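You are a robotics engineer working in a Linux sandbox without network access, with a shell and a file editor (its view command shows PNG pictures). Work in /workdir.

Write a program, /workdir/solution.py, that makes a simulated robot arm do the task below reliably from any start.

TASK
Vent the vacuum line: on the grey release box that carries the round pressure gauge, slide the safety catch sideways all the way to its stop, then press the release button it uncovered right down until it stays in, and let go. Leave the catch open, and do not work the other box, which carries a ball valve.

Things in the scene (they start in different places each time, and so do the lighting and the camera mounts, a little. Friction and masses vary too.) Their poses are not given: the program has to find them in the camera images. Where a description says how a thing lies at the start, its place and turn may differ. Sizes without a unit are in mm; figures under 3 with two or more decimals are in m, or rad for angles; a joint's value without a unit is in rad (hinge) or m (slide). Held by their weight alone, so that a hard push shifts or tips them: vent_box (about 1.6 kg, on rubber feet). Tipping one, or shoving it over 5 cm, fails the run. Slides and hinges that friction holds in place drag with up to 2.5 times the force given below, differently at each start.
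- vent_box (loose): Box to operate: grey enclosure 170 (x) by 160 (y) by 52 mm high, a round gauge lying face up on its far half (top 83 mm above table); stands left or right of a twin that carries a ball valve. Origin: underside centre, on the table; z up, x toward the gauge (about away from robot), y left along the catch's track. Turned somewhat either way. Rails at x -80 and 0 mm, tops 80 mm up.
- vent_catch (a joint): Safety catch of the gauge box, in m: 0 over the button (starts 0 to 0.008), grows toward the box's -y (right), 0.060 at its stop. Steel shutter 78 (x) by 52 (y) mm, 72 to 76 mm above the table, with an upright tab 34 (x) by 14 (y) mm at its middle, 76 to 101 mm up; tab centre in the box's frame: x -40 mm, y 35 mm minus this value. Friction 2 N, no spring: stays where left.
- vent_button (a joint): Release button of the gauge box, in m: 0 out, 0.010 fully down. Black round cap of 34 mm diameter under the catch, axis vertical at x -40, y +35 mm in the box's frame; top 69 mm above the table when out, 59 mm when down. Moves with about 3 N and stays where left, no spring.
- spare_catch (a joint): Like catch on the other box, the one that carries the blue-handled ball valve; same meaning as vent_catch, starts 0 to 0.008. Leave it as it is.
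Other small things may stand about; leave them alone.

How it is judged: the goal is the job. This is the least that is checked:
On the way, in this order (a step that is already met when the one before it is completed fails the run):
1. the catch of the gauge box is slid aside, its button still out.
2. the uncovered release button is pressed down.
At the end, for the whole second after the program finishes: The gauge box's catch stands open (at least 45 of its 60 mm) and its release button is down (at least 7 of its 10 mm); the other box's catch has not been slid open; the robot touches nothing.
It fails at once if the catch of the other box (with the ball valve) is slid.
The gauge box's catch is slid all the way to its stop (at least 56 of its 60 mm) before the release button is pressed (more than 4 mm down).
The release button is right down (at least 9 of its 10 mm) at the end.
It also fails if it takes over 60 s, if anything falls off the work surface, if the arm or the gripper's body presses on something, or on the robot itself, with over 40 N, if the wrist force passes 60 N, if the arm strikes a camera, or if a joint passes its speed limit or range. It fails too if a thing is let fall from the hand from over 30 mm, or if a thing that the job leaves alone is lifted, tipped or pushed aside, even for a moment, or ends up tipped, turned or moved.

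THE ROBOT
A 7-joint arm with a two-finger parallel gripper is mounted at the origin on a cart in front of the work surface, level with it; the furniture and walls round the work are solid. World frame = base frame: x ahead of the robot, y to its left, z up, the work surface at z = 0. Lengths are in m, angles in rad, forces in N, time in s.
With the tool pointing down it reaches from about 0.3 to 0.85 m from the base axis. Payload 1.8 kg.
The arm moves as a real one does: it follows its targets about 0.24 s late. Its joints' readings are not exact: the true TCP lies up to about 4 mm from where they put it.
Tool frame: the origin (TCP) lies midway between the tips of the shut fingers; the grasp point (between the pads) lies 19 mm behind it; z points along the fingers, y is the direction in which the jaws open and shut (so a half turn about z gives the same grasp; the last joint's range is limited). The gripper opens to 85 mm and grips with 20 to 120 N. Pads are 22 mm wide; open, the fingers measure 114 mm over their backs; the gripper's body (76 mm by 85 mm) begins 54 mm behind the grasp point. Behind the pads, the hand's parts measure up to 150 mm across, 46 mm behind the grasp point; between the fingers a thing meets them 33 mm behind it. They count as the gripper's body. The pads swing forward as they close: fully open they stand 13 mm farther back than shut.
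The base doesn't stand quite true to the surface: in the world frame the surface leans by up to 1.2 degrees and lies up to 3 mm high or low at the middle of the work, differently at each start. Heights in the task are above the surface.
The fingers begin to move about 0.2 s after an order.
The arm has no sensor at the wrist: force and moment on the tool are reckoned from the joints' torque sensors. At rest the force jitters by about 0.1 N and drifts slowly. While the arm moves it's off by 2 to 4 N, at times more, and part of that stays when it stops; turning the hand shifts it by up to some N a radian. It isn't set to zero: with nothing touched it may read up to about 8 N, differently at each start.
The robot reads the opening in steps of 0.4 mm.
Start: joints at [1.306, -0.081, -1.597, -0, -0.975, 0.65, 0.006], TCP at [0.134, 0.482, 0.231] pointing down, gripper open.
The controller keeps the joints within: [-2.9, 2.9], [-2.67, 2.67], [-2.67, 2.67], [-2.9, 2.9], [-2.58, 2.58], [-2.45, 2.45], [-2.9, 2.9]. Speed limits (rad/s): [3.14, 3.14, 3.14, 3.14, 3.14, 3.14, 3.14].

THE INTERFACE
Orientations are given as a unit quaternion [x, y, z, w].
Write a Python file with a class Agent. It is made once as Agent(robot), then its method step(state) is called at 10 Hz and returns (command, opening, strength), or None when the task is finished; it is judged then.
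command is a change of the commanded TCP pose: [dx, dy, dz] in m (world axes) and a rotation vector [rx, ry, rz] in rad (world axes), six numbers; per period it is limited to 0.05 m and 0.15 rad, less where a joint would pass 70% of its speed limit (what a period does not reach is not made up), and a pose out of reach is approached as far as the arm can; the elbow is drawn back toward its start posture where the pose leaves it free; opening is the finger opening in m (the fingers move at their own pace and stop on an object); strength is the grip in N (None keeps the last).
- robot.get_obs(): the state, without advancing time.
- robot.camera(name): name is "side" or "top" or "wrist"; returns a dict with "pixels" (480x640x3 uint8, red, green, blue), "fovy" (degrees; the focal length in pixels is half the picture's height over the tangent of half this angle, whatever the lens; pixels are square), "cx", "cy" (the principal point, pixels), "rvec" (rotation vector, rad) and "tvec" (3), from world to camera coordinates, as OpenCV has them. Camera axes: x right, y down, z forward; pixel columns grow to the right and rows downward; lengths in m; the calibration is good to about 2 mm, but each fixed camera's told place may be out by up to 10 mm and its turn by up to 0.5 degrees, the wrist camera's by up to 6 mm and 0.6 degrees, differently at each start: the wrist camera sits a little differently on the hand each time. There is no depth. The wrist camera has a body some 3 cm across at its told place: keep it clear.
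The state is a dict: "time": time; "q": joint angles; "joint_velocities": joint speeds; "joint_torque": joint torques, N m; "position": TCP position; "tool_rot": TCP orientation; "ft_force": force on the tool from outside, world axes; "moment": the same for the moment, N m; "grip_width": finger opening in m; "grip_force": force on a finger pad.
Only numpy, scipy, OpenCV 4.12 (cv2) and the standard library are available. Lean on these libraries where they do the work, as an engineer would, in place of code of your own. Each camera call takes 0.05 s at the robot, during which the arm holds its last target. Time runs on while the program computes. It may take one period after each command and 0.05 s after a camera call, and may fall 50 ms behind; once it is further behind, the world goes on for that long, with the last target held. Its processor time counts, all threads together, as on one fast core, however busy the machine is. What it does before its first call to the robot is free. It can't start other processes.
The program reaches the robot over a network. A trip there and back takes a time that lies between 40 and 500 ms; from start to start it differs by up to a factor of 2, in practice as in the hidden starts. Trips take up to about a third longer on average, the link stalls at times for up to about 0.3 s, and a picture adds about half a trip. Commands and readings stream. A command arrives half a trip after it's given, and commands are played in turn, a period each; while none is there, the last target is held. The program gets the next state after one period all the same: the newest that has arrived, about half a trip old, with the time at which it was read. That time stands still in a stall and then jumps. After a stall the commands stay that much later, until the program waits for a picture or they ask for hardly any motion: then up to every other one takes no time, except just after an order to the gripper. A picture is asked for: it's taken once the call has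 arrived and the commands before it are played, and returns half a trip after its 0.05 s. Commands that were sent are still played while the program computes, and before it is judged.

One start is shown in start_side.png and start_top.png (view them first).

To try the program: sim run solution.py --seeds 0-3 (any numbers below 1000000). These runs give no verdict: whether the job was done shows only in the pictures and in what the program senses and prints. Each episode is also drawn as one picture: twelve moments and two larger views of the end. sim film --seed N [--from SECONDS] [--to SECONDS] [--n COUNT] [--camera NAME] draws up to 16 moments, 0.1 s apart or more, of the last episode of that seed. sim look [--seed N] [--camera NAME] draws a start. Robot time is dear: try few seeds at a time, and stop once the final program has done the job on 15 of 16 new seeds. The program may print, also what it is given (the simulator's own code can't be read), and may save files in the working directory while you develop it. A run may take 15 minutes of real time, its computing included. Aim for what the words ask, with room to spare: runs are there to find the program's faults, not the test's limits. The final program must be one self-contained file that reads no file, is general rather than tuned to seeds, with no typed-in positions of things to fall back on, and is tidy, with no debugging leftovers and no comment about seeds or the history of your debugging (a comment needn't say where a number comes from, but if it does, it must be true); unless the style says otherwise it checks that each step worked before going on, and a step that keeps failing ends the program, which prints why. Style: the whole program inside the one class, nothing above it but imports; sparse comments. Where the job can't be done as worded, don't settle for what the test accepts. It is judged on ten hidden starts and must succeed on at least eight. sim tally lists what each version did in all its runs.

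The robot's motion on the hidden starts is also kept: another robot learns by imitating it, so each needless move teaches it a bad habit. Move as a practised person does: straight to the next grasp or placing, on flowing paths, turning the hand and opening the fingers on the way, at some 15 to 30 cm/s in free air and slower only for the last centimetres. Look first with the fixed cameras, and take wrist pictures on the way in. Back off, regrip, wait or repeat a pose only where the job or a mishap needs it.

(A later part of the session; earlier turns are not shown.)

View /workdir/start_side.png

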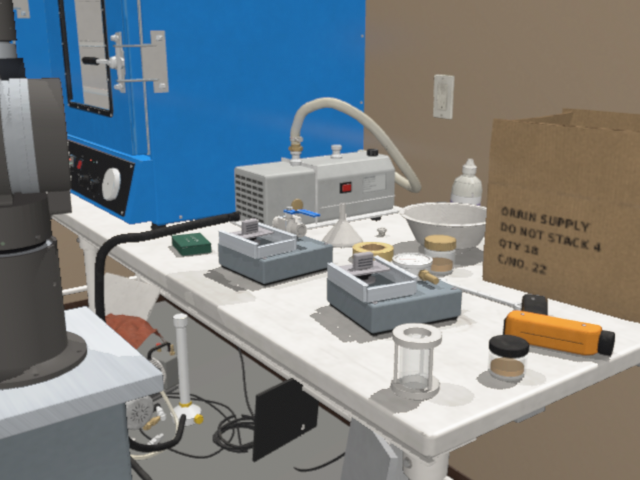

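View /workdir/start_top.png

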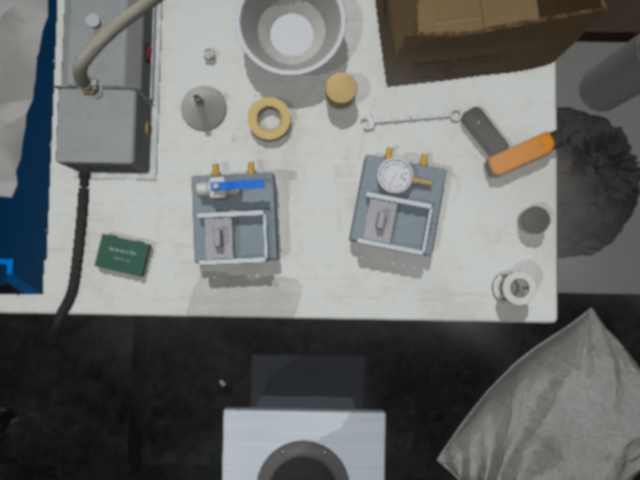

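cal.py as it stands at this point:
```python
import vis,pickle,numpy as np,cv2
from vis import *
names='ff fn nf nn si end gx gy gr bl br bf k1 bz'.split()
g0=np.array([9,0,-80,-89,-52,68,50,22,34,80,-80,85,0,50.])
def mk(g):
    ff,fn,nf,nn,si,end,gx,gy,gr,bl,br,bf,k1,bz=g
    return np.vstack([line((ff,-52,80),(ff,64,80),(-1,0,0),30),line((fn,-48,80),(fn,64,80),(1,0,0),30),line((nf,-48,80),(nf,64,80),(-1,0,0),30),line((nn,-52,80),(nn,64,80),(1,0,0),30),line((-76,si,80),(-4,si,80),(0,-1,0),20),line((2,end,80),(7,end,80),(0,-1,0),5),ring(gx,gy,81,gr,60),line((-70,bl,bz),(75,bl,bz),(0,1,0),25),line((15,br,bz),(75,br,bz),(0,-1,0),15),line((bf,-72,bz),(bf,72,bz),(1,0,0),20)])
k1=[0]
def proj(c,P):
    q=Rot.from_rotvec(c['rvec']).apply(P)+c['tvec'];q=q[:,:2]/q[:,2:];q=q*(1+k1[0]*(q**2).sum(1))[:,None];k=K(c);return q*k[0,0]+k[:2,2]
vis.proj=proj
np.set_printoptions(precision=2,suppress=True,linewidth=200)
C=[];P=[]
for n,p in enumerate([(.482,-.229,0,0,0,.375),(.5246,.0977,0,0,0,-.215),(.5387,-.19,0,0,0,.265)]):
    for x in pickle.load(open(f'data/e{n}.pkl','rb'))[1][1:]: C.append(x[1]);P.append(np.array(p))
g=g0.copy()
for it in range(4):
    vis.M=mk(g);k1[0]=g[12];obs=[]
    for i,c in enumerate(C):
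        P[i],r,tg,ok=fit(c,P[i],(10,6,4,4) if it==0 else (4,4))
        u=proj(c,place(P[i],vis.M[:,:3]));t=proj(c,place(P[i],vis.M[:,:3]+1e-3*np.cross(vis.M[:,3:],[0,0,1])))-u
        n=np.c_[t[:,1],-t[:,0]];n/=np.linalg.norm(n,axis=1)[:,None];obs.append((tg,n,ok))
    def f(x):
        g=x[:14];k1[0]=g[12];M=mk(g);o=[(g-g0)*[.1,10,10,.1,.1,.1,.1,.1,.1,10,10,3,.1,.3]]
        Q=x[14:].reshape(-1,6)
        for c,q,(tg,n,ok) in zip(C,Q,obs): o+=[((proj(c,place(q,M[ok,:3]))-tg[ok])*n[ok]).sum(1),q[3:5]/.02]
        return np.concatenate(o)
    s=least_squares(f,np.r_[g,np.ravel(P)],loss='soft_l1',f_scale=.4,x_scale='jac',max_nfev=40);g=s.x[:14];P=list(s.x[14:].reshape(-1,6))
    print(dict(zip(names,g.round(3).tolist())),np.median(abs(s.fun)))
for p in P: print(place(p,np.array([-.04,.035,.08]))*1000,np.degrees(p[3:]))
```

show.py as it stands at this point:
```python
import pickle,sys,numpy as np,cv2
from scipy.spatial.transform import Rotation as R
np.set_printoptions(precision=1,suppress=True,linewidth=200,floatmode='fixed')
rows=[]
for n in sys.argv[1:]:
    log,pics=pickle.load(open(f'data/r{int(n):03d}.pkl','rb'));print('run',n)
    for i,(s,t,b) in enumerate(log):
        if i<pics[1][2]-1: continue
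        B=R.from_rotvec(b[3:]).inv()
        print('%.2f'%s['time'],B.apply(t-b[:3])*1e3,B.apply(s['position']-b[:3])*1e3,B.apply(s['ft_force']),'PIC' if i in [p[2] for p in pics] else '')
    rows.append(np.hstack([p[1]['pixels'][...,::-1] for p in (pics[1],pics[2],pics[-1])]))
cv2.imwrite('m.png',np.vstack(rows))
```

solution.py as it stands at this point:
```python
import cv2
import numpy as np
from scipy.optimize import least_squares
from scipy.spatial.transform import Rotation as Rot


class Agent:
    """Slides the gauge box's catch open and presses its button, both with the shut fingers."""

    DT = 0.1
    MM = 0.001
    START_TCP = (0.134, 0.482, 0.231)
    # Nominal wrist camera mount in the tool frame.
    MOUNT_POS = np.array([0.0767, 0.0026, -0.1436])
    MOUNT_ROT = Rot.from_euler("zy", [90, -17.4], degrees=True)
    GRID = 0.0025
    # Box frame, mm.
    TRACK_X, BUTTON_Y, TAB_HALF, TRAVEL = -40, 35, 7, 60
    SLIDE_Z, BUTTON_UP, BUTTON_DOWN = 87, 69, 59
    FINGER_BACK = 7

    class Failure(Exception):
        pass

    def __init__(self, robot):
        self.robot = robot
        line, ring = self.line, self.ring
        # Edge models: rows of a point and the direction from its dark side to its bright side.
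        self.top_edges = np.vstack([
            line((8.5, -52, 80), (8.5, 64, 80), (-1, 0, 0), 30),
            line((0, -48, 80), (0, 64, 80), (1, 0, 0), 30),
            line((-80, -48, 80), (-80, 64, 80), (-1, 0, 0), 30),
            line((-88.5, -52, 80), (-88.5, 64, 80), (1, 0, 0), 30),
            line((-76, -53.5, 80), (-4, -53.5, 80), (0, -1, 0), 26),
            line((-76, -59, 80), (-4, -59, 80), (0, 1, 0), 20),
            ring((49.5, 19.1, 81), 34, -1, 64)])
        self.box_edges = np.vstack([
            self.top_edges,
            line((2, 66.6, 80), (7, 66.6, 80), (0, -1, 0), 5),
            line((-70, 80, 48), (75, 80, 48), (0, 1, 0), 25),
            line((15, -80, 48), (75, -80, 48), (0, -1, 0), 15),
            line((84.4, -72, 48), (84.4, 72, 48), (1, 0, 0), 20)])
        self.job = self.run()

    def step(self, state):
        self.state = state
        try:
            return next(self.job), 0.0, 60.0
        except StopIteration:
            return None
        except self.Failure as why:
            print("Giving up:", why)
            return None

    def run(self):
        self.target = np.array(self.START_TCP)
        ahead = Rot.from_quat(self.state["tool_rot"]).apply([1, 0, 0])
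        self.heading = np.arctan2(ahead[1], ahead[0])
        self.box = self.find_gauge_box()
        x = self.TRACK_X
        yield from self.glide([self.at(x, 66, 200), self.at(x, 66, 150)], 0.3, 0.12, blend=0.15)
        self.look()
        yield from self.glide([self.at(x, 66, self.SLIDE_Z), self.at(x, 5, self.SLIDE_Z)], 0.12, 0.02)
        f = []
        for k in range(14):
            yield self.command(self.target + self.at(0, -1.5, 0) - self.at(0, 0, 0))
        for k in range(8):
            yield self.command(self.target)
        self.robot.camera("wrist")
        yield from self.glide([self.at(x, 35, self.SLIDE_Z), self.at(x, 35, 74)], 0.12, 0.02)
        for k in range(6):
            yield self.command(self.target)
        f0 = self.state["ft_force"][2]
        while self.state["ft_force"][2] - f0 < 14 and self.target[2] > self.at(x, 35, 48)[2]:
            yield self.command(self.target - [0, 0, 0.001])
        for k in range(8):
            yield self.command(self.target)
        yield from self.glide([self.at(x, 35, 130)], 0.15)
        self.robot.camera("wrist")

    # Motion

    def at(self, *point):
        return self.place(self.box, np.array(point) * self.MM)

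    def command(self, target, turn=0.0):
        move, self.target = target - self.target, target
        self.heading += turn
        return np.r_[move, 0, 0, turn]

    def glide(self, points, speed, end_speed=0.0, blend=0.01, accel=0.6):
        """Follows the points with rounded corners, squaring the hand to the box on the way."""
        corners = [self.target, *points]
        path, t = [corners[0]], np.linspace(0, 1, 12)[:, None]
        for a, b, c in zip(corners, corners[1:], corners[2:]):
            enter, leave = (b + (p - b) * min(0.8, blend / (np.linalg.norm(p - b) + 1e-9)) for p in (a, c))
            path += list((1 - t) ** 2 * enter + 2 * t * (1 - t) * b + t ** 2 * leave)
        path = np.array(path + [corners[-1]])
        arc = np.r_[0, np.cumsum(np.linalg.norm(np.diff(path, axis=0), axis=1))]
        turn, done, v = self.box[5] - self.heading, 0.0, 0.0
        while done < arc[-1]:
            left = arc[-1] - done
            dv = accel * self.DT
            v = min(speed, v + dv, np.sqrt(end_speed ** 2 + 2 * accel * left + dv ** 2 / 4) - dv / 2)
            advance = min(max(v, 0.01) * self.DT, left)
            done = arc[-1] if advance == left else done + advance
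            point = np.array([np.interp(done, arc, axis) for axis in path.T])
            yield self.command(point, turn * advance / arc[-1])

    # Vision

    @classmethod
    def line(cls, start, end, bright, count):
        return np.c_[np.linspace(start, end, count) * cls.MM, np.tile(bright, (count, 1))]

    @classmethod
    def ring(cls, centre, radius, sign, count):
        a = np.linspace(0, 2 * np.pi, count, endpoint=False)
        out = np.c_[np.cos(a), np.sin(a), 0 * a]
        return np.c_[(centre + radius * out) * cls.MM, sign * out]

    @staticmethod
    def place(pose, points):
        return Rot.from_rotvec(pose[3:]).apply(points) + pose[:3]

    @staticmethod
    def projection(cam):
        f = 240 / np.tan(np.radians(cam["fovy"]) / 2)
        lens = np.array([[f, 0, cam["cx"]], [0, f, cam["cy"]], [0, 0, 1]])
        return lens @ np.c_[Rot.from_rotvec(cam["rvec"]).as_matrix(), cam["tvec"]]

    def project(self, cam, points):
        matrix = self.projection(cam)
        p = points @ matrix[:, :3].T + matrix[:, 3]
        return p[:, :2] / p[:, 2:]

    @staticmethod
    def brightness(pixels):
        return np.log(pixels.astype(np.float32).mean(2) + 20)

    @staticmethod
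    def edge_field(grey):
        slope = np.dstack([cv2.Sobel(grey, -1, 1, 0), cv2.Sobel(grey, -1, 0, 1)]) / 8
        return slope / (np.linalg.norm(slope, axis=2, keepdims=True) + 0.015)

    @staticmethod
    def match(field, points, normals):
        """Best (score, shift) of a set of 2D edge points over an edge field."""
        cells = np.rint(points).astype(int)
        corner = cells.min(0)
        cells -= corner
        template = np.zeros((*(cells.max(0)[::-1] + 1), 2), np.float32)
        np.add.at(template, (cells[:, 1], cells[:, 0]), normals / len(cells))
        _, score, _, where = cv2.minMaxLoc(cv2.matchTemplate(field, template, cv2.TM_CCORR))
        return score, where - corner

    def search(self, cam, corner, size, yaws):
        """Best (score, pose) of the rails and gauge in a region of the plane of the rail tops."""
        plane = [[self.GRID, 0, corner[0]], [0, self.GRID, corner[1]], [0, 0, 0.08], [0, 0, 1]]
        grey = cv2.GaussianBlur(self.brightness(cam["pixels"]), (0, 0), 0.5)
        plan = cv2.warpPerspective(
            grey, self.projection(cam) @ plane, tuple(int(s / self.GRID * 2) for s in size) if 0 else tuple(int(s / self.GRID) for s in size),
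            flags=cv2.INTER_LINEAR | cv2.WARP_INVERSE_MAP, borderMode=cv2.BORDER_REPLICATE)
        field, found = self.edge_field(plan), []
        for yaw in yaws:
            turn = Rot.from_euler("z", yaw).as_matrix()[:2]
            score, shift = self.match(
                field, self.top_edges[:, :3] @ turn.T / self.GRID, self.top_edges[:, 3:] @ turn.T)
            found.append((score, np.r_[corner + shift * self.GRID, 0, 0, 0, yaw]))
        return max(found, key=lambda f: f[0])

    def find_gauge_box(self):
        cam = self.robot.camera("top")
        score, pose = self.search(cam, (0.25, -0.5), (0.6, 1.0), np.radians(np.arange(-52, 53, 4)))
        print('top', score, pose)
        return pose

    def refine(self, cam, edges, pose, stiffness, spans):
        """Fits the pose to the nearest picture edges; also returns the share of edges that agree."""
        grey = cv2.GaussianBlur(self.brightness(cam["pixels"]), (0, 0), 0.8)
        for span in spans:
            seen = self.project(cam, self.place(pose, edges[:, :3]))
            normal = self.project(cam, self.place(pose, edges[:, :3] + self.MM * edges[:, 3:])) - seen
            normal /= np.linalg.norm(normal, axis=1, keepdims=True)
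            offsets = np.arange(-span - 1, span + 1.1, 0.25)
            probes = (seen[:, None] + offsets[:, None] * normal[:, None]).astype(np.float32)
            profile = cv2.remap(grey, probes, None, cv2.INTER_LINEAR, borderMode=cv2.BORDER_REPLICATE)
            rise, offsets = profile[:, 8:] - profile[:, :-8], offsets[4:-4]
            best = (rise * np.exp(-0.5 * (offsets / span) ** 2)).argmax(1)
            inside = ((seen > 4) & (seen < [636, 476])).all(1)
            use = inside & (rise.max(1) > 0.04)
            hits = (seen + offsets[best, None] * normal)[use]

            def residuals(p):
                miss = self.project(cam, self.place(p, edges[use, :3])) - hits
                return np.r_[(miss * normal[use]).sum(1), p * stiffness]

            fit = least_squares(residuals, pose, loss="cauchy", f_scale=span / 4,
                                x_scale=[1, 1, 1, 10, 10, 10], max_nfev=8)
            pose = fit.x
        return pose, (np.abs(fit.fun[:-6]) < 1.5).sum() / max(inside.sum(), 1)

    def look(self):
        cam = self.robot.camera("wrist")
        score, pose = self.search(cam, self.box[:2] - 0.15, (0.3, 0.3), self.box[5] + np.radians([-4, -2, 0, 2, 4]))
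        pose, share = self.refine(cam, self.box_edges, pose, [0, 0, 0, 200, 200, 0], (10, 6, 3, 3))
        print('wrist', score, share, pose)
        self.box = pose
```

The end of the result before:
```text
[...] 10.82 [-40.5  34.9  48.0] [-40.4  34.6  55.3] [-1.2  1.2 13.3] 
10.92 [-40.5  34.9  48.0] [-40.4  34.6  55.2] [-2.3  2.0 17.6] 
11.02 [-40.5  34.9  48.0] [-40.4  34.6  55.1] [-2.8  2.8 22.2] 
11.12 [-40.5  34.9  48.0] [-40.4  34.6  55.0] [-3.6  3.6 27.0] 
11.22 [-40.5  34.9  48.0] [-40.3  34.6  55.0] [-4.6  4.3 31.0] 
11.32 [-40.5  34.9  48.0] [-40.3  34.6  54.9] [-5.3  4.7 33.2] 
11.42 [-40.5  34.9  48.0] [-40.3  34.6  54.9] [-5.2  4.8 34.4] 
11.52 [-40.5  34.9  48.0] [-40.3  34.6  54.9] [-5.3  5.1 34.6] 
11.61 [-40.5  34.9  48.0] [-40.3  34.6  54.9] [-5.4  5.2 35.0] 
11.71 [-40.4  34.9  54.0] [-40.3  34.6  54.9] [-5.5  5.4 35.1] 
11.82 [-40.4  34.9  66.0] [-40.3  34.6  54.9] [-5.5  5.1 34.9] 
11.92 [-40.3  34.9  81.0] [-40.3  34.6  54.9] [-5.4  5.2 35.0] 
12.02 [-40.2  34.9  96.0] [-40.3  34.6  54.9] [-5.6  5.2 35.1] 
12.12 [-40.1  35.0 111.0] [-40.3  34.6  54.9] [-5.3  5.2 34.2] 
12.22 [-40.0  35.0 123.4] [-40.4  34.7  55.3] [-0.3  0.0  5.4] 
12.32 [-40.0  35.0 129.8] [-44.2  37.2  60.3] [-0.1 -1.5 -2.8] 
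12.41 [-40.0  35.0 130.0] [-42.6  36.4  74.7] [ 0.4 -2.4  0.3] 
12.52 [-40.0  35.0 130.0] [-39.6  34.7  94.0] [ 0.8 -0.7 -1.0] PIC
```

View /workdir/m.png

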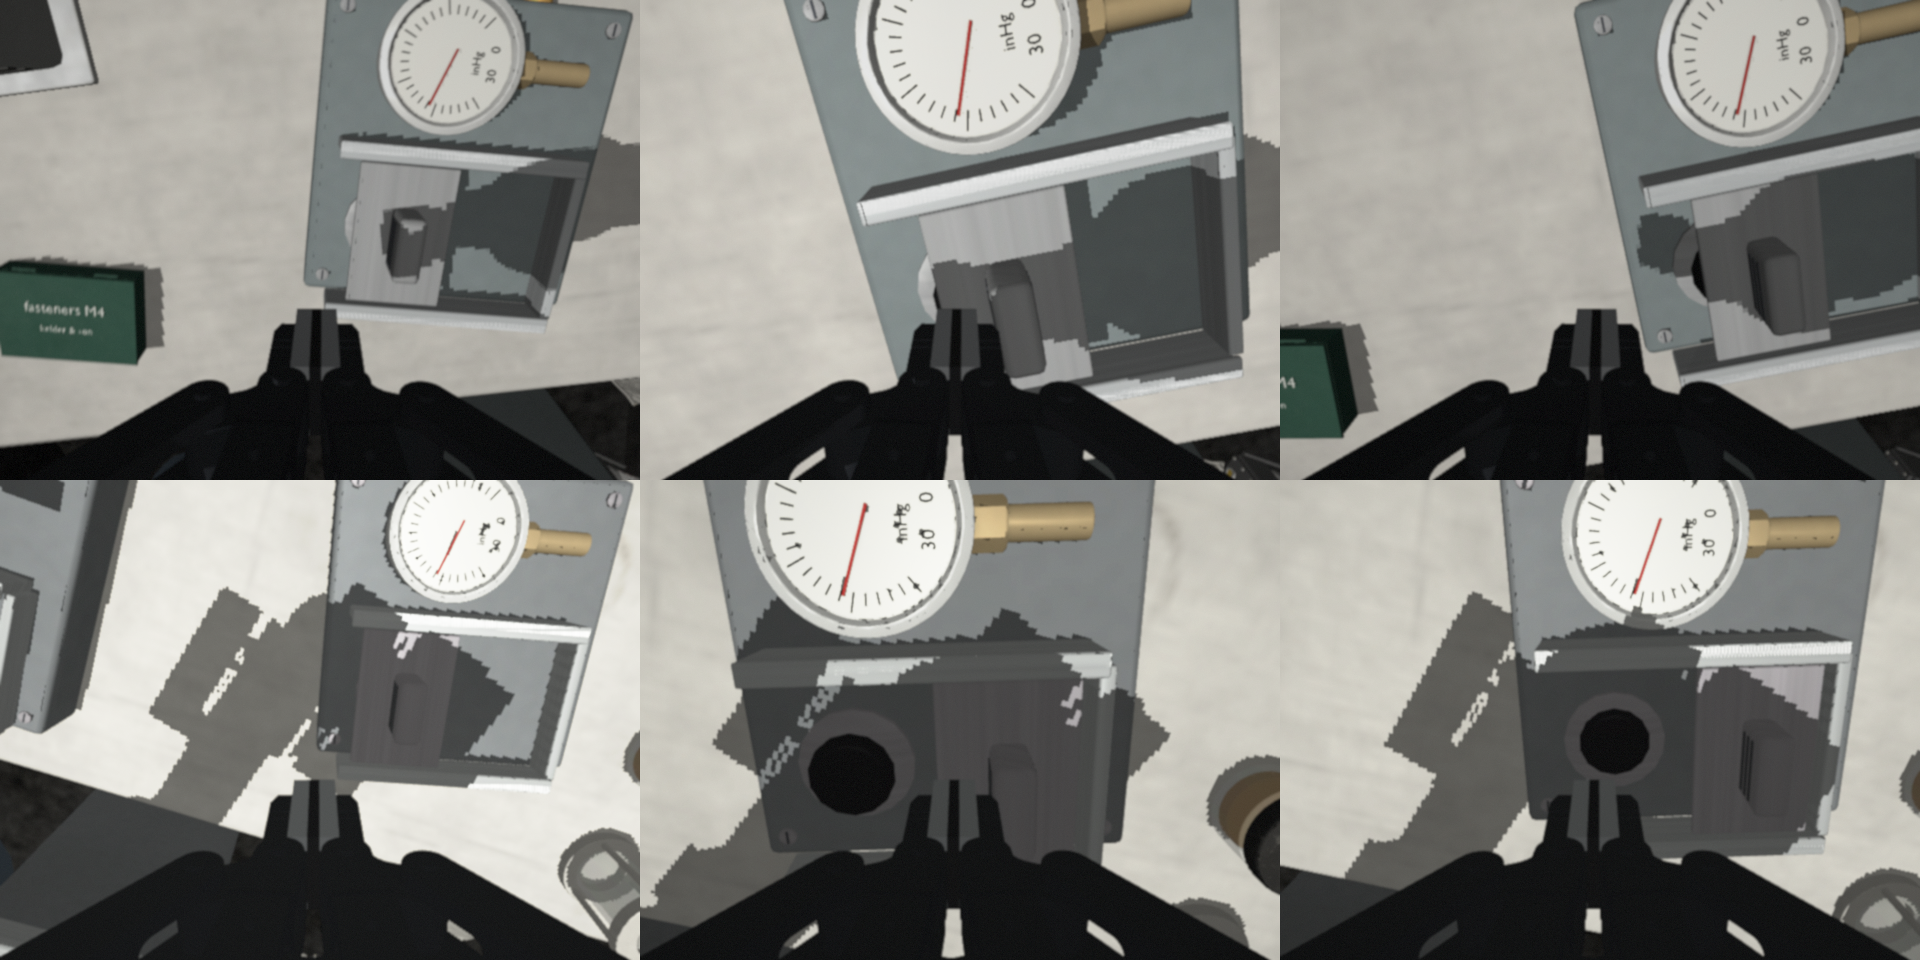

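```bash
cd /workdir; cat > hand.py <<'E'
import pickle,cv2,numpy as np,glob
from solution import *
np.set_printoptions(precision=2,suppress=True,linewidth=200)
A=Agent(None);line=A.line
def handcam(c):
    inv=A.MOUNT_ROT.inv();return dict(c,rvec=inv.as_rotvec(),tvec=-inv.apply(A.MOUNT_POS))
def mk(g):
    w1,w2,L,sz,sy=g;o=[]
    for s in(1,-1):
        o+=[line((11,s*w1,-2),(11,s*w1,-34),(0,s,0),14),line((11,s*w2,-14),(11,s*w2,-34),(0,-s,0),12),line((11,s*4.6,L),(11,s*6,L),(0,0,1),4),
            line((7,s*8,sz),(7,s*11.5,sz),(0,0,1),6),line((7,s*sy,-9),(7,s*sy,-26),(0,s,0),12)]
    o+=[line((11,-5.5,0),(11,5.5,0),(0,0,1),14)]
    return np.vstack(o)
g=np.array([1.45,6.6,-36,-4,14])
C=[p[1] for n in range(3) for p in pickle.load(open(f'data/e{n}.pkl','rb'))[1][1:]]+[p[1] for n in range(2) for p in pickle.load(open(f'data/r00{n}.pkl','rb'))[1][1:]]
ims=[]
for c in C:
    h=handcam(c);E=mk(g)
    u=A.project(h,E[:,:3]);n=A.project(h,E[:,:3]+1e-3*E[:,3:])-u;n/=np.linalg.norm(n,axis=1)[:,None]
    lo=(u.min(0)-35).astype(int);hi=(u.max(0)+35).astype(int)
    sc,sh=A.match(A.edge_field(cv2.GaussianBlur(A.brightness(c['pixels']),(0,0),1.2)[lo[1]:hi[1],lo[0]:hi[0]]),u-lo,n)
    p=np.r_[A.MOUNT_ROT.apply([*sh*.145/462,0]),0,0,0]
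    p,share=A.refine(h,E,p,[0,0,0,1e4,1e4,1e4],(6,3,2))
    print(round(sc,2),sh,p[:3]*1e3,round(share,2))
    im=cv2.resize((255*(c['pixels'][280:400,250:370,::-1]/255)**.6).astype('u1'),None,fx=5,fy=5,interpolation=cv2.INTER_CUBIC)
    for q in A.project(h,A.place(p,E[:,:3])): cv2.circle(im,tuple(np.rint((q-[250,280])*5+2).astype(int)),2,(0,0,255),-1)
    ims.append(im)
cv2.imwrite('m.png',np.hstack([ims[0],ims[3],ims[12]]))
E
python3 hand.py
```

View /workdir/m.png

```text
0.84 [-13  15] [-4.25 -3.87 -1.64] 0.99
0.84 [-13  15] [-4.85 -3.98 -0.45] 0.98
0.84 [-13  15] [-5.34 -3.95  0.36] 0.97
0.91 [ 4 19] [-8.07  1.11  2.87] 0.99
0.9 [ 4 19] [-8.08  1.12  2.92] 0.99
0.9 [ 4 19] [-8.03  1.11  2.84] 1.0
0.9 [2 9] [-2.94  0.49 -0.39] 0.98
0.87 [2 9] [-2.88  0.51 -0.56] 0.95
0.82 [2 8] [-2.28  0.54 -1.23] 0.93
0.91 [ 4 19] [-8.1   1.11  2.94] 0.99
0.86 [ 4 19] [-7.09  1.15  1.51] 0.99
0.91 [ 4 19] [-8.09  1.11  2.91] 0.99
0.9 [2 9] [-2.99  0.49 -0.34] 0.98
0.84 [2 8] [-1.98  0.53 -1.83] 0.93
0.8 [2 8] [-1.96  0.53 -1.82] 0.92
```

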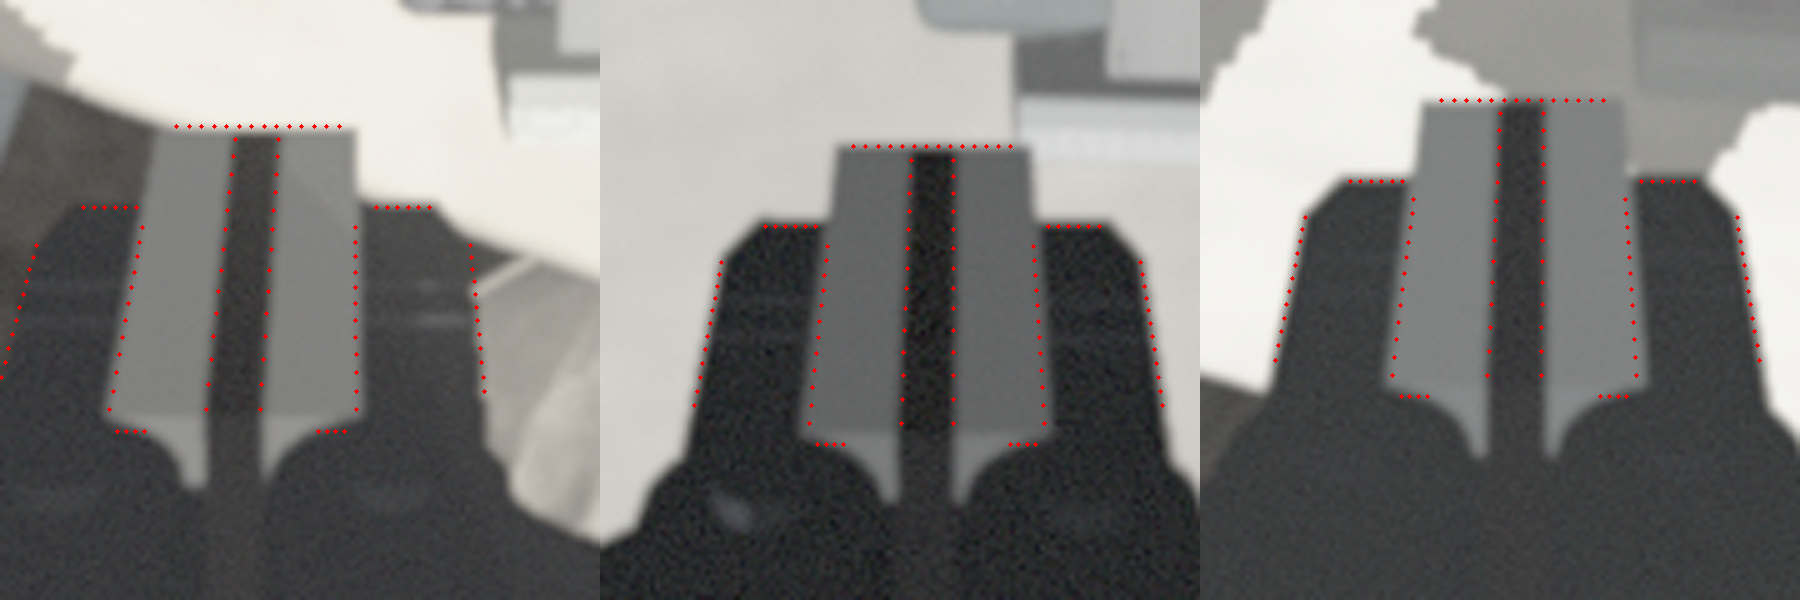

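```bash
cd /workdir; python3 - <<'E'
s=open('solution.py').read()
s=s.replace('''        grey = cv2.GaussianBlur(self.brightness(cam["pixels"]), (0, 0), 0.8)
        for span''','''        grey = cv2.GaussianBlur(cam["pixels"].astype(np.float32).mean(2), (0, 0), 0.8)
        for span''').replace("use = inside & (rise.max(1) > 0.04)","use = inside & (rise.max(1) > 0.03 * (profile.mean(1) + 20))").replace("        return pose, (np.abs","        self.dbg=(use,fit.fun[:-6])\n        return pose, (np.abs")
open('solution.py','w').write(s)
E
cat > hand2.py <<'E'
exec(open('hand.py').read().split('ims=[]')[0])
def run(g):
  out=[]
  for c in C:
    h=handcam(c);E=mk(g)
    u=A.project(h,E[:,:3]);n=A.project(h,E[:,:3]+1e-3*E[:,3:])-u;n/=np.linalg.norm(n,axis=1)[:,None]
    lo=(u.min(0)-35).astype(int);hi=(u.max(0)+35).astype(int)
    sc,sh=A.match(A.edge_field(cv2.GaussianBlur(A.brightness(c['pixels']),(0,0),1.2)[lo[1]:hi[1],lo[0]:hi[0]]),u-lo,n)
    p=np.r_[A.MOUNT_ROT.apply([*sh*.145/462,0]),0,0,0]
    p,share=A.refine(h,E,p,[0,0,0,1e4,1e4,1e4],(6,3,2));r=np.full(len(E),np.nan);r[A.dbg[0]]=A.dbg[1];out.append((p,r))
  return out
lab=np.array(([0]*14+[1]*12+[2]*4+[3]*6+[4]*12)*2+[5]*14)
for it in range(8):
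    o=run(g);R=np.array([r for p,r in o]);m=np.array([np.nanmedian(R[:,lab==k]) for k in range(6)])
    g=g-m[:5]*[.3,-.3,.5,.6,.3]*.8;print(m,g)
for p,r in o: print(p[:3]*1e3,np.nanmedian(abs(r)).round(2))
E
python3 hand2.py
```

```text
[-0.25  0.76 -0.07 -0.2   0.19  0.26] [  1.51   6.78 -35.97  -3.9   13.95]
[-0.25  0.27 -0.15 -0.17  0.04  0.25] [  1.57   6.85 -35.91  -3.82  13.95]
[-0.02  0.24 -0.14 -0.06  0.01  0.21] [  1.57   6.9  -35.85  -3.79  13.94]
[-0.02  0.03 -0.06 -0.06  0.01  0.21] [  1.58   6.91 -35.83  -3.76  13.94]
[-0.01  0.03 -0.07 -0.15 -0.01  0.18] [  1.58   6.92 -35.81  -3.69  13.94]
[-0.01  0.02 -0.05 -0.02 -0.01  0.08] [  1.58   6.93 -35.79  -3.68  13.95]
[-0.01  0.02  0.05 -0.02 -0.01  0.02] [  1.58   6.93 -35.81  -3.67  13.95]
[-0.    0.02 -0.01 -0.01  0.    0.03] [  1.58   6.93 -35.8   -3.67  13.95]
[-4.35 -3.86 -1.36] 0.22
[-4.51 -3.87 -1.03] 0.22
[-4.73 -3.87 -0.81] 0.23
[-7.14  1.17  1.24] 0.2
[-7.05  1.17  1.15] 0.21
[-7.02  1.17  1.13] 0.21
[-2.05  0.58 -1.94] 0.21
[-1.93  0.59 -2.07] 0.02
[-1.81  0.6  -2.25] 0.06
[-7.13  1.16  1.21] 0.2
[-6.72  1.19  0.73] 0.21
[-7.16  1.16  1.3 ] 0.24
[-2.02  0.58 -1.97] 0.21
[-1.79  0.59 -2.3 ] 0.17
[-1.86  0.59 -2.18] 0.15
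```

```bash
cd /workdir; cat > solution.py <<'E'
import cv2
import numpy as np
from scipy.optimize import least_squares
from scipy.spatial.transform import Rotation as Rot


class Agent:
    """Opens the gauge box's catch and presses its button, both with the shut fingers.

    The box can slip on the table more easily than the catch slides, so the fingertips
    bear down on the shutter while they push its tab.
    """

    DT = 0.1
    MM = 0.001
    GRID = 0.0025
    TRIES = 3
    START_TCP = (0.134, 0.482, 0.231)
    # Nominal wrist camera mount in the tool frame.
    MOUNT_POS = np.array([0.0767, 0.0026, -0.1436])
    MOUNT_ROT = Rot.from_euler("zy", [90, -17.4], degrees=True)
    # Where the origin of the finger edge model lies in the tool frame.
    FINGER_ORIGIN = np.array([-0.003, 0.0, 0.0016])
    # Box frame, mm.
    TRACK_X, BUTTON_Y, TAB_FACE_Y, TRAVEL = -40, 35, 42, 60
    SHUTTER_Z, BUTTON_UP_Z, BUTTON_DOWN_Z = 76, 69, 59
    FINGER_BACK = 13.5
    # Aiming this many mm into a surface loads it with some 15 N.
    PRELOAD = 3.5

    class Failure(Exception):
        pass

    def __init__(self, robot):
        self.robot = robot
        line = self.line
        # Edge models: rows of a point and the direction from its dark side to its bright side.
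        self.top_edges = np.vstack([
            line((8.5, -52, 80), (8.5, 64, 80), (-1, 0, 0), 30),
            line((0, -48, 80), (0, 64, 80), (1, 0, 0), 30),
            line((-80, -48, 80), (-80, 64, 80), (-1, 0, 0), 30),
            line((-88.5, -52, 80), (-88.5, 64, 80), (1, 0, 0), 30),
            line((-76, -53.5, 80), (-4, -53.5, 80), (0, -1, 0), 26),
            line((-76, -59, 80), (-4, -59, 80), (0, 1, 0), 20),
            self.arc((49.5, 19.1, 81), 34, (0, 355), -1, 64)])
        self.box_edges = np.vstack([
            self.top_edges,
            line((2, 66.6, 80), (7, 66.6, 80), (0, -1, 0), 5),
            line((-70, 80, 48), (75, 80, 48), (0, 1, 0), 25),
            line((15, -80, 48), (75, -80, 48), (0, -1, 0), 15),
            line((84.4, -72, 48), (84.4, 72, 48), (1, 0, 0), 20)])
        self.shutter_edges = np.vstack([
            line((-72, 61, 76), (-4, 61, 76), (0, -1, 0), 50),
            line((-72, 9, 76), (-4, 9, 76), (0, 1, 0), 30)])
        self.button_edges = self.arc((self.TRACK_X, self.BUTTON_Y, self.BUTTON_UP_Z), 16.8, (110, 250), 1, 40)
        finger = np.vstack([
            line((11, 0.5, 0), (11, 5.5, 0), (0, 0, 1), 7),
            line((11, 1.58, -2), (11, 1.58, -34), (0, 1, 0), 14),
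            line((11, 6.93, -14), (11, 6.93, -34), (0, -1, 0), 12),
            line((11, 4.6, -35.8), (11, 6, -35.8), (0, 0, 1), 4),
            line((7, 8, -3.67), (7, 11.5, -3.67), (0, 0, 1), 6),
            line((7, 13.95, -9), (7, 13.95, -26), (0, 1, 0), 12)])
        self.finger_edges = np.vstack([finger, finger * [1, -1, 1, 1, -1, 1]])
        self.mount_error = None
        self.height_error = 0.0
        self.job = self.run()

    def step(self, state):
        self.state = state
        command = next(self.job, None)
        return None if command is None else (command, 0.0, 100.0)

    # The job

    def run(self):
        self.target = np.array(self.START_TCP)
        ahead = Rot.from_quat(self.state["tool_rot"]).apply([1, 0, 0])
        self.heading = np.arctan2(ahead[1], ahead[0])
        try:
            self.find_gauge_box()
            yield from self.glide([self.at(62, 205), self.at(62, 160)], 0.3, 0.1, blend=0.15)
            yield from self.open_catch()
            yield from self.press_button()
        except self.Failure as why:
            print("Giving up:", why)
            if self.target[2] < 0.12:
                yield from self.glide([self.target + [0, 0, 0.07]], 0.15)

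    def open_catch(self):
        _, catch = self.look()
        for _ in range(self.TRIES):
            beside_tab = self.TAB_FACE_Y - catch + self.FINGER_BACK + 1.5
            at_stop = self.TAB_FACE_Y - self.TRAVEL + self.FINGER_BACK - 2
            entry_z = min(115, self.in_box(self.target)[2])
            yield from self.glide(
                [self.at(beside_tab + 6, entry_z), self.at(beside_tab, self.SHUTTER_Z + 6)], 0.16, 0.04, blend=0.02)
            touched = yield from self.bear_down(beside_tab, self.SHUTTER_Z, 0.04, early=8)
            if touched is None:
                raise self.Failure("the fingertips did not find the shutter")
            self.height_error += touched - self.SHUTTER_Z
            loaded_z = self.SHUTTER_Z - self.PRELOAD
            yield from self.glide([self.at(at_stop + 5, loaded_z)], 0.08, 0.02, accel=0.3)
            yield from self.glide([self.at(at_stop, loaded_z)], 0.017, 0.017)
            yield from self.glide([self.at(at_stop, 90), self.at(self.BUTTON_Y, 86)], 0.15, blend=0.008)
            _, catch = self.look()
            if catch > self.TRAVEL - 2:
                return
        raise self.Failure(f"the catch stays {self.TRAVEL - catch:.0f} mm short of its stop")

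    def press_button(self):
        for _ in range(self.TRIES):
            yield from self.glide([self.at(self.BUTTON_Y, self.BUTTON_UP_Z + 3)], 0.15, 0.035)
            bottom = yield from self.bear_down(self.BUTTON_Y, self.BUTTON_DOWN_Z, 0.035, early=1.5)
            yield from self.glide([self.at(self.BUTTON_Y, 140)], 0.2)
            cam, catch = self.look()
            depth = self.scan(cam, self.button_edges, (0, 0, -1), np.arange(-2, 13, 0.25))
            print('button', bottom, depth)
            if catch < self.TRAVEL - 5:
                raise self.Failure("the catch has slid back")
            if bottom is not None and depth > 7.5:
                return
        raise self.Failure("the button does not go right down")

    # Motion

    def at(self, y, z):
        """World position of a point on the catch's track, given in mm in the box's frame."""
        return self.place(self.box, np.array([self.TRACK_X, y, z + self.height_error]) * self.MM)

    def in_box(self, point):
        return Rot.from_rotvec(self.box[3:]).inv().apply(point - self.box[:3]) / self.MM - [0, 0, self.height_error]

    def command(self, target, turn=0.0):
        move, self.target = target - self.target, target
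        self.heading += turn
        return np.r_[move, 0, 0, turn]

    def glide(self, points, speed, end_speed=0.0, blend=0.01, accel=0.6):
        """Follows the points with rounded corners, squaring the hand to the box on the way."""
        corners = [self.target, *points]
        path, t = [corners[0]], np.linspace(0, 1, 12)[:, None]
        for a, b, c in zip(corners, corners[1:], corners[2:]):
            enter, leave = (b + (p - b) * min(0.8, blend / (np.linalg.norm(p - b) + 1e-9)) for p in (a, c))
            path += list((1 - t) ** 2 * enter + 2 * t * (1 - t) * b + t ** 2 * leave)
        path = np.array(path + [corners[-1]])
        along = np.r_[0, np.cumsum(np.linalg.norm(np.diff(path, axis=0), axis=1))]
        length, dv = along[-1], accel * self.DT
        marks, v = [0.0], 0.0
        while marks[-1] < length:
            braking = np.sqrt(end_speed ** 2 + 2 * accel * (length - marks[-1]) + dv ** 2 / 4) - dv / 2
            v = max(min(speed, v + dv, braking), end_speed if v else 0, 0.02 * speed / 0.15)
            marks.append(marks[-1] + v * self.DT)
        turn = self.box[5] - self.heading if length > 0.015 else 0.0
        shares = np.array(marks) / marks[-1]
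        for before, share in zip(shares, shares[1:]):
            point = np.array([np.interp(share * length, along, axis) for axis in path.T])
            yield self.command(point, turn * (share - before))

    def bear_down(self, y, z, speed, early):
        """Presses onto a surface expected at height z; returns its felt height, or None.

        Below the expected height the target leads the fingertips by PRELOAD at most, which
        limits the force however late the readings are. A halt more than `early` mm too high
        does not count.
        """
        free_force = self.state["ft_force"][2]
        yield from self.glide([self.at(y, z - self.PRELOAD)], speed, speed)
        aim, history = z - self.PRELOAD, []
        for _ in range(35):
            now, height = self.state["time"], self.in_box(self.state["position"])[2]
            history.append((now, height))
            earlier = [h for when, h in history if when < now - 0.05]
            halted = earlier and earlier[-1] - height < 0.4
            load = self.state["ft_force"][2] - free_force
            if halted and load > 9 and height < z + early:
                return height
            if height < z - 7:
                return None
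            aim = min(aim, height - self.PRELOAD)
            if load > 28:
                aim = height - self.PRELOAD
            yield self.command(self.at(y, aim))
        return None

    # Vision

    def find_gauge_box(self):
        for _ in range(self.TRIES):
            cam, valves = self.robot.camera("top"), []
            for _ in range(2):
                score, self.box = self.search(cam, (0.25, -0.5), (0.6, 1.0), np.radians(range(-52, 53, 4)), valves)
                print('top', score, self.box)
                if self.has_blue_handle(cam, self.box):
                    valves.append(self.box)
                elif score > 0.47:
                    return
        raise self.Failure("the top camera does not show the gauge box")

    def look(self):
        """Updates the box's pose from a wrist picture; returns the picture and the catch's opening."""
        for _ in range(self.TRIES):
            cam = self.robot.camera("wrist")
            if self.mount_error is None:
                self.mount_error = self.sight_fingers(cam)
            if self.mount_error is None:
                continue
            cam = dict(cam, tvec=cam["tvec"] + self.mount_error)
            for turns in ((-3, 0, 3), range(-30, 31, 3)):
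                score, pose = self.search(cam, self.box[:2] - 0.17, (0.34, 0.34), self.box[5] + np.radians(turns))
                pose, share = self.refine(cam, self.box_edges, pose, [0, 0, 0, 200, 200, 0], (10, 6, 3, 3))
                print('wrist', round(score, 2), round(share, 2), (pose * 1000).round(1))
                if share > 0.55 and not self.has_blue_handle(cam, pose):
                    self.box = pose
                    catch = self.scan(cam, self.shutter_edges, (0, -1, 0), np.arange(-3, 64, 0.25))
                    print('catch', catch, self.height_error)
                    return cam, catch
        raise self.Failure("the wrist camera does not show the fingertips and the gauge box")

    def sight_fingers(self, cam):
        """How far the fingertips appear from their nominal place, in camera axes, or None."""
        to_camera = self.MOUNT_ROT.inv()
        view = dict(cam, rvec=to_camera.as_rotvec(), tvec=-to_camera.apply(self.MOUNT_POS))
        seen, normal = self.project_edges(view, self.finger_edges, np.r_[self.FINGER_ORIGIN, 0, 0, 0])
        low, high = (seen.min(0) - 40).astype(int), (seen.max(0) + 40).astype(int)
        field = self.edge_field(self.brightness(cam, 1.2)[low[1]:high[1], low[0]:high[0]])
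        _, shift = self.match(field, seen - low, normal)
        guess = self.FINGER_ORIGIN + self.MOUNT_ROT.apply([*shift * 0.145 / self.focal(cam), 0])
        pose, share = self.refine(view, self.finger_edges, np.r_[guess, 0, 0, 0], [0, 0, 0, 1e4, 1e4, 1e4], (6, 3, 2))
        print('fingers', round(share, 2), (pose[:3] * 1000).round(1))
        return to_camera.apply(pose[:3] - self.FINGER_ORIGIN) if share > 0.6 else None

    def has_blue_handle(self, cam, pose):
        far_half = np.mgrid[20:90:2, -80:70:2, 85:86].reshape(3, -1).T * self.MM
        red, _, blue = self.sample(cam["pixels"], self.project(cam, self.place(pose, far_half))[None])[0].T
        return np.mean(0.6 * blue > red + 10.0) > 0.04

    def search(self, cam, corner, size, yaws, ignore=()):
        """Best (score, pose) of the rails and gauge in a region of the plane of the rail tops."""
        plane = [[self.GRID, 0, corner[0]], [0, self.GRID, corner[1]], [0, 0, 0.08], [0, 0, 1]]
        pixels_per_cell = self.focal(cam) * self.GRID / (self.projection(cam)[2] @ [*np.add(corner, np.divide(size, 2)), 0.08, 1])
        plan = cv2.warpPerspective(
            self.brightness(cam, 0.4 * pixels_per_cell), self.projection(cam) @ plane,
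            [round(s / self.GRID) for s in size],
            flags=cv2.INTER_LINEAR | cv2.WARP_INVERSE_MAP, borderMode=cv2.BORDER_REPLICATE)
        field, found = self.edge_field(plan), []
        for pose in ignore:
            cv2.circle(field, [round(c) for c in (pose[:2] - corner) / self.GRID], round(0.11 / self.GRID), (0, 0), -1)
        for yaw in yaws:
            turn = Rot.from_euler("z", yaw).as_matrix()[:2]
            score, shift = self.match(
                field, self.top_edges[:, :3] @ turn.T / self.GRID, self.top_edges[:, 3:] @ turn.T)
            found.append((score, np.r_[corner + shift * self.GRID, 0, 0, 0, yaw]))
        return max(found, key=lambda f: f[0])

    def refine(self, cam, edges, pose, stiffness, spans):
        """Fits the pose to the nearest picture edges; also returns the share of edges that agree."""
        grey = cv2.GaussianBlur(cam["pixels"].astype(np.float32).mean(2), (0, 0), 0.8)
        for span in spans:
            seen, normal = self.project_edges(cam, edges, pose)
            offsets = np.arange(-span - 1, span + 1.1, 0.25)
            profile = self.sample(grey, seen[:, None] + offsets[:, None] * normal[:, None])
            rise, offsets = profile[:, 8:] - profile[:, :-8], offsets[4:-4]
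            best = (rise * np.exp(-0.5 * (offsets / span) ** 2)).argmax(1)
            inside = ((seen > 4) & (seen < [636, 476])).all(1)
            use = inside & (rise.max(1) > 0.03 * (profile.mean(1) + 20))
            if use.sum() < 20:
                return pose, 0.0
            hits = (seen + offsets[best, None] * normal)[use]

            def residuals(p):
                miss = self.project(cam, self.place(p, edges[use, :3])) - hits
                return np.r_[(miss * normal[use]).sum(1), p * stiffness]

            fit = least_squares(residuals, pose, loss="cauchy", f_scale=span / 4,
                                x_scale=[1, 1, 1, 10, 10, 10], max_nfev=8)
            pose = fit.x
        return pose, (np.abs(fit.fun[:-6]) < 1.5).sum() / inside.sum()

    def scan(self, cam, edges, axis, values):
        """The travel (mm) along an axis of the box at which a moving part's edges fit best."""
        field = self.edge_field(self.brightness(cam, 1.0))
        _, normal = self.project_edges(cam, edges, self.box)
        points = edges[:, :3] + np.multiply.outer(values * self.MM, axis)[:, None]
        seen = self.project(cam, self.place(self.box, points.reshape(-1, 3))).reshape(len(values), -1, 2)
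        agreement = (self.sample(field, seen) * normal).sum(2)
        # A shadow on the bright side reverses an edge, so reversed edges count a little.
        score = np.maximum(agreement, -0.4 * agreement).mean(1)
        self.dbg = score
        return values[cv2.GaussianBlur(score, (0, 0), 2).argmax()]

    @staticmethod
    def match(field, points, normals):
        """Best (score, shift) of a set of 2D edge points over an edge field."""
        cells = np.rint(points).astype(int)
        corner = cells.min(0)
        cells -= corner
        template = np.zeros((*(cells.max(0)[::-1] + 1), 2), np.float32)
        np.add.at(template, (cells[:, 1], cells[:, 0]), normals / len(cells))
        _, score, _, where = cv2.minMaxLoc(cv2.matchTemplate(field, template, cv2.TM_CCORR))
        return score, where - corner

    @staticmethod
    def brightness(cam, blur):
        return np.log(cv2.GaussianBlur(cam["pixels"].astype(np.float32).mean(2), (0, 0), blur) + 20)

    @staticmethod
    def edge_field(grey):
        """Gradient directions, faded where the gradient is weak."""
        slope = np.dstack([cv2.Sobel(grey, -1, 1, 0), cv2.Sobel(grey, -1, 0, 1)]) / 8
        return slope / (np.linalg.norm(slope, axis=2, keepdims=True) + 0.015)

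    @staticmethod
    def sample(image, where):
        return cv2.remap(image, where.astype(np.float32), None, cv2.INTER_LINEAR, borderMode=cv2.BORDER_REPLICATE)

    # Geometry

    @classmethod
    def line(cls, start, end, bright, count):
        return np.c_[np.linspace(start, end, count) * cls.MM, np.tile(bright, (count, 1))]

    @classmethod
    def arc(cls, centre, radius, degrees, outward, count):
        a = np.radians(np.linspace(*degrees, count))
        spoke = np.c_[np.cos(a), np.sin(a), 0 * a]
        return np.c_[(centre + radius * spoke) * cls.MM, outward * spoke]

    @staticmethod
    def place(pose, points):
        return Rot.from_rotvec(pose[3:]).apply(points) + pose[:3]

    @staticmethod
    def focal(cam):
        return cam["pixels"].shape[0] / 2 / np.tan(np.radians(cam["fovy"]) / 2)

    def projection(self, cam):
        f = self.focal(cam)
        lens = np.array([[f, 0, cam["cx"]], [0, f, cam["cy"]], [0, 0, 1]])
        return lens @ np.c_[Rot.from_rotvec(cam["rvec"]).as_matrix(), cam["tvec"]]

    def project(self, cam, points):
        matrix = self.projection(cam)
        p = points @ matrix[:, :3].T + matrix[:, 3]
        return p[:, :2] / p[:, 2:]

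    def project_edges(self, cam, edges, pose):
        """Picture positions and unit normals of an edge model."""
        seen = self.project(cam, self.place(pose, edges[:, :3]))
        normal = self.project(cam, self.place(pose, edges[:, :3] + self.MM * edges[:, 3:])) - seen
        return seen, normal / np.linalg.norm(normal, axis=1, keepdims=True)
E
cat > off.py <<'E'
import pickle,sys,time,numpy as np
from solution import *
np.set_printoptions(suppress=True,linewidth=200)
for n in sys.argv[1:]:
    log,pics=pickle.load(open(f'data/r{int(n):03d}.pkl','rb'));print('run',n)
    class R:
        def camera(s,n): return s.c
    r=R();A=Agent(r);r.c=pics[0][1];A.find_gauge_box()
    for p in pics[1:]:
        r.c=p[1];t=time.process_time()
        try: cam,c=A.look()
        except A.Failure as e: print(e);continue
        sc=A.dbg;v=np.arange(-3,64,.25);print('   best',sc.max().round(2),'next',sc[abs(v-c)>3].max().round(2),'button',A.scan(cam,A.button_edges,(0,0,-1),np.arange(-2,13,.25)),A.dbg.max().round(2),round(time.process_time()-t,3))
E
python3 off.py 0 1
```

```text
run 0
top 0.7806323766708374 [ 0.54        0.1         0.          0.          0.         -0.20943951]
fingers 1.0 [-7.1  1.2  1.2]
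wrist 0.67 0.95 [ 529.2   98.4    0.4    1.8    3.2 -215.3]
catch 6.0 0.0
   best 0.64 next 0.35 button 10.25 0.17 0.089
wrist 0.23 0.17 [ 477.4  147.2   -2.2   -1.     0.4 -288.5]
wrist 0.55 0.85 [524.6  47.2  -0.5   1.7  -0.2   2. ]
catch 12.75 0.0
   best 0.51 next 0.35 button 10.0 0.19 0.126
wrist 0.59 0.96 [523.8  47.1  -0.2   7.3   5.1  -0.8]
catch 12.75 0.0
   best 0.68 next 0.31 button 4.0 0.62 0.059
run 1
top 0.730189323425293 [ 0.5425     -0.205       0.          0.          0.          0.27925268]
fingers 1.0 [-2.   0.6 -1.9]
wrist 0.55 0.91 [ 538.1 -191.3   -3.9    6.8  -15.9  266.5]
catch 1.25 0.0
   best 0.71 next 0.47 button -2.0 0.08 0.091
wrist 0.47 0.66 [ 538.2 -200.9   -2.    -5.5   22.5  306.6]
catch 60.25 0.0
   best 0.31 next 0.26 button 7.25 0.91 0.067
wrist 0.44 0.8 [ 540.2 -200.1   -4.5    1.8  -13.5  300.5]
catch 59.75 0.0
   best 0.58 next 0.31 button 12.75 0.93 0.064
```

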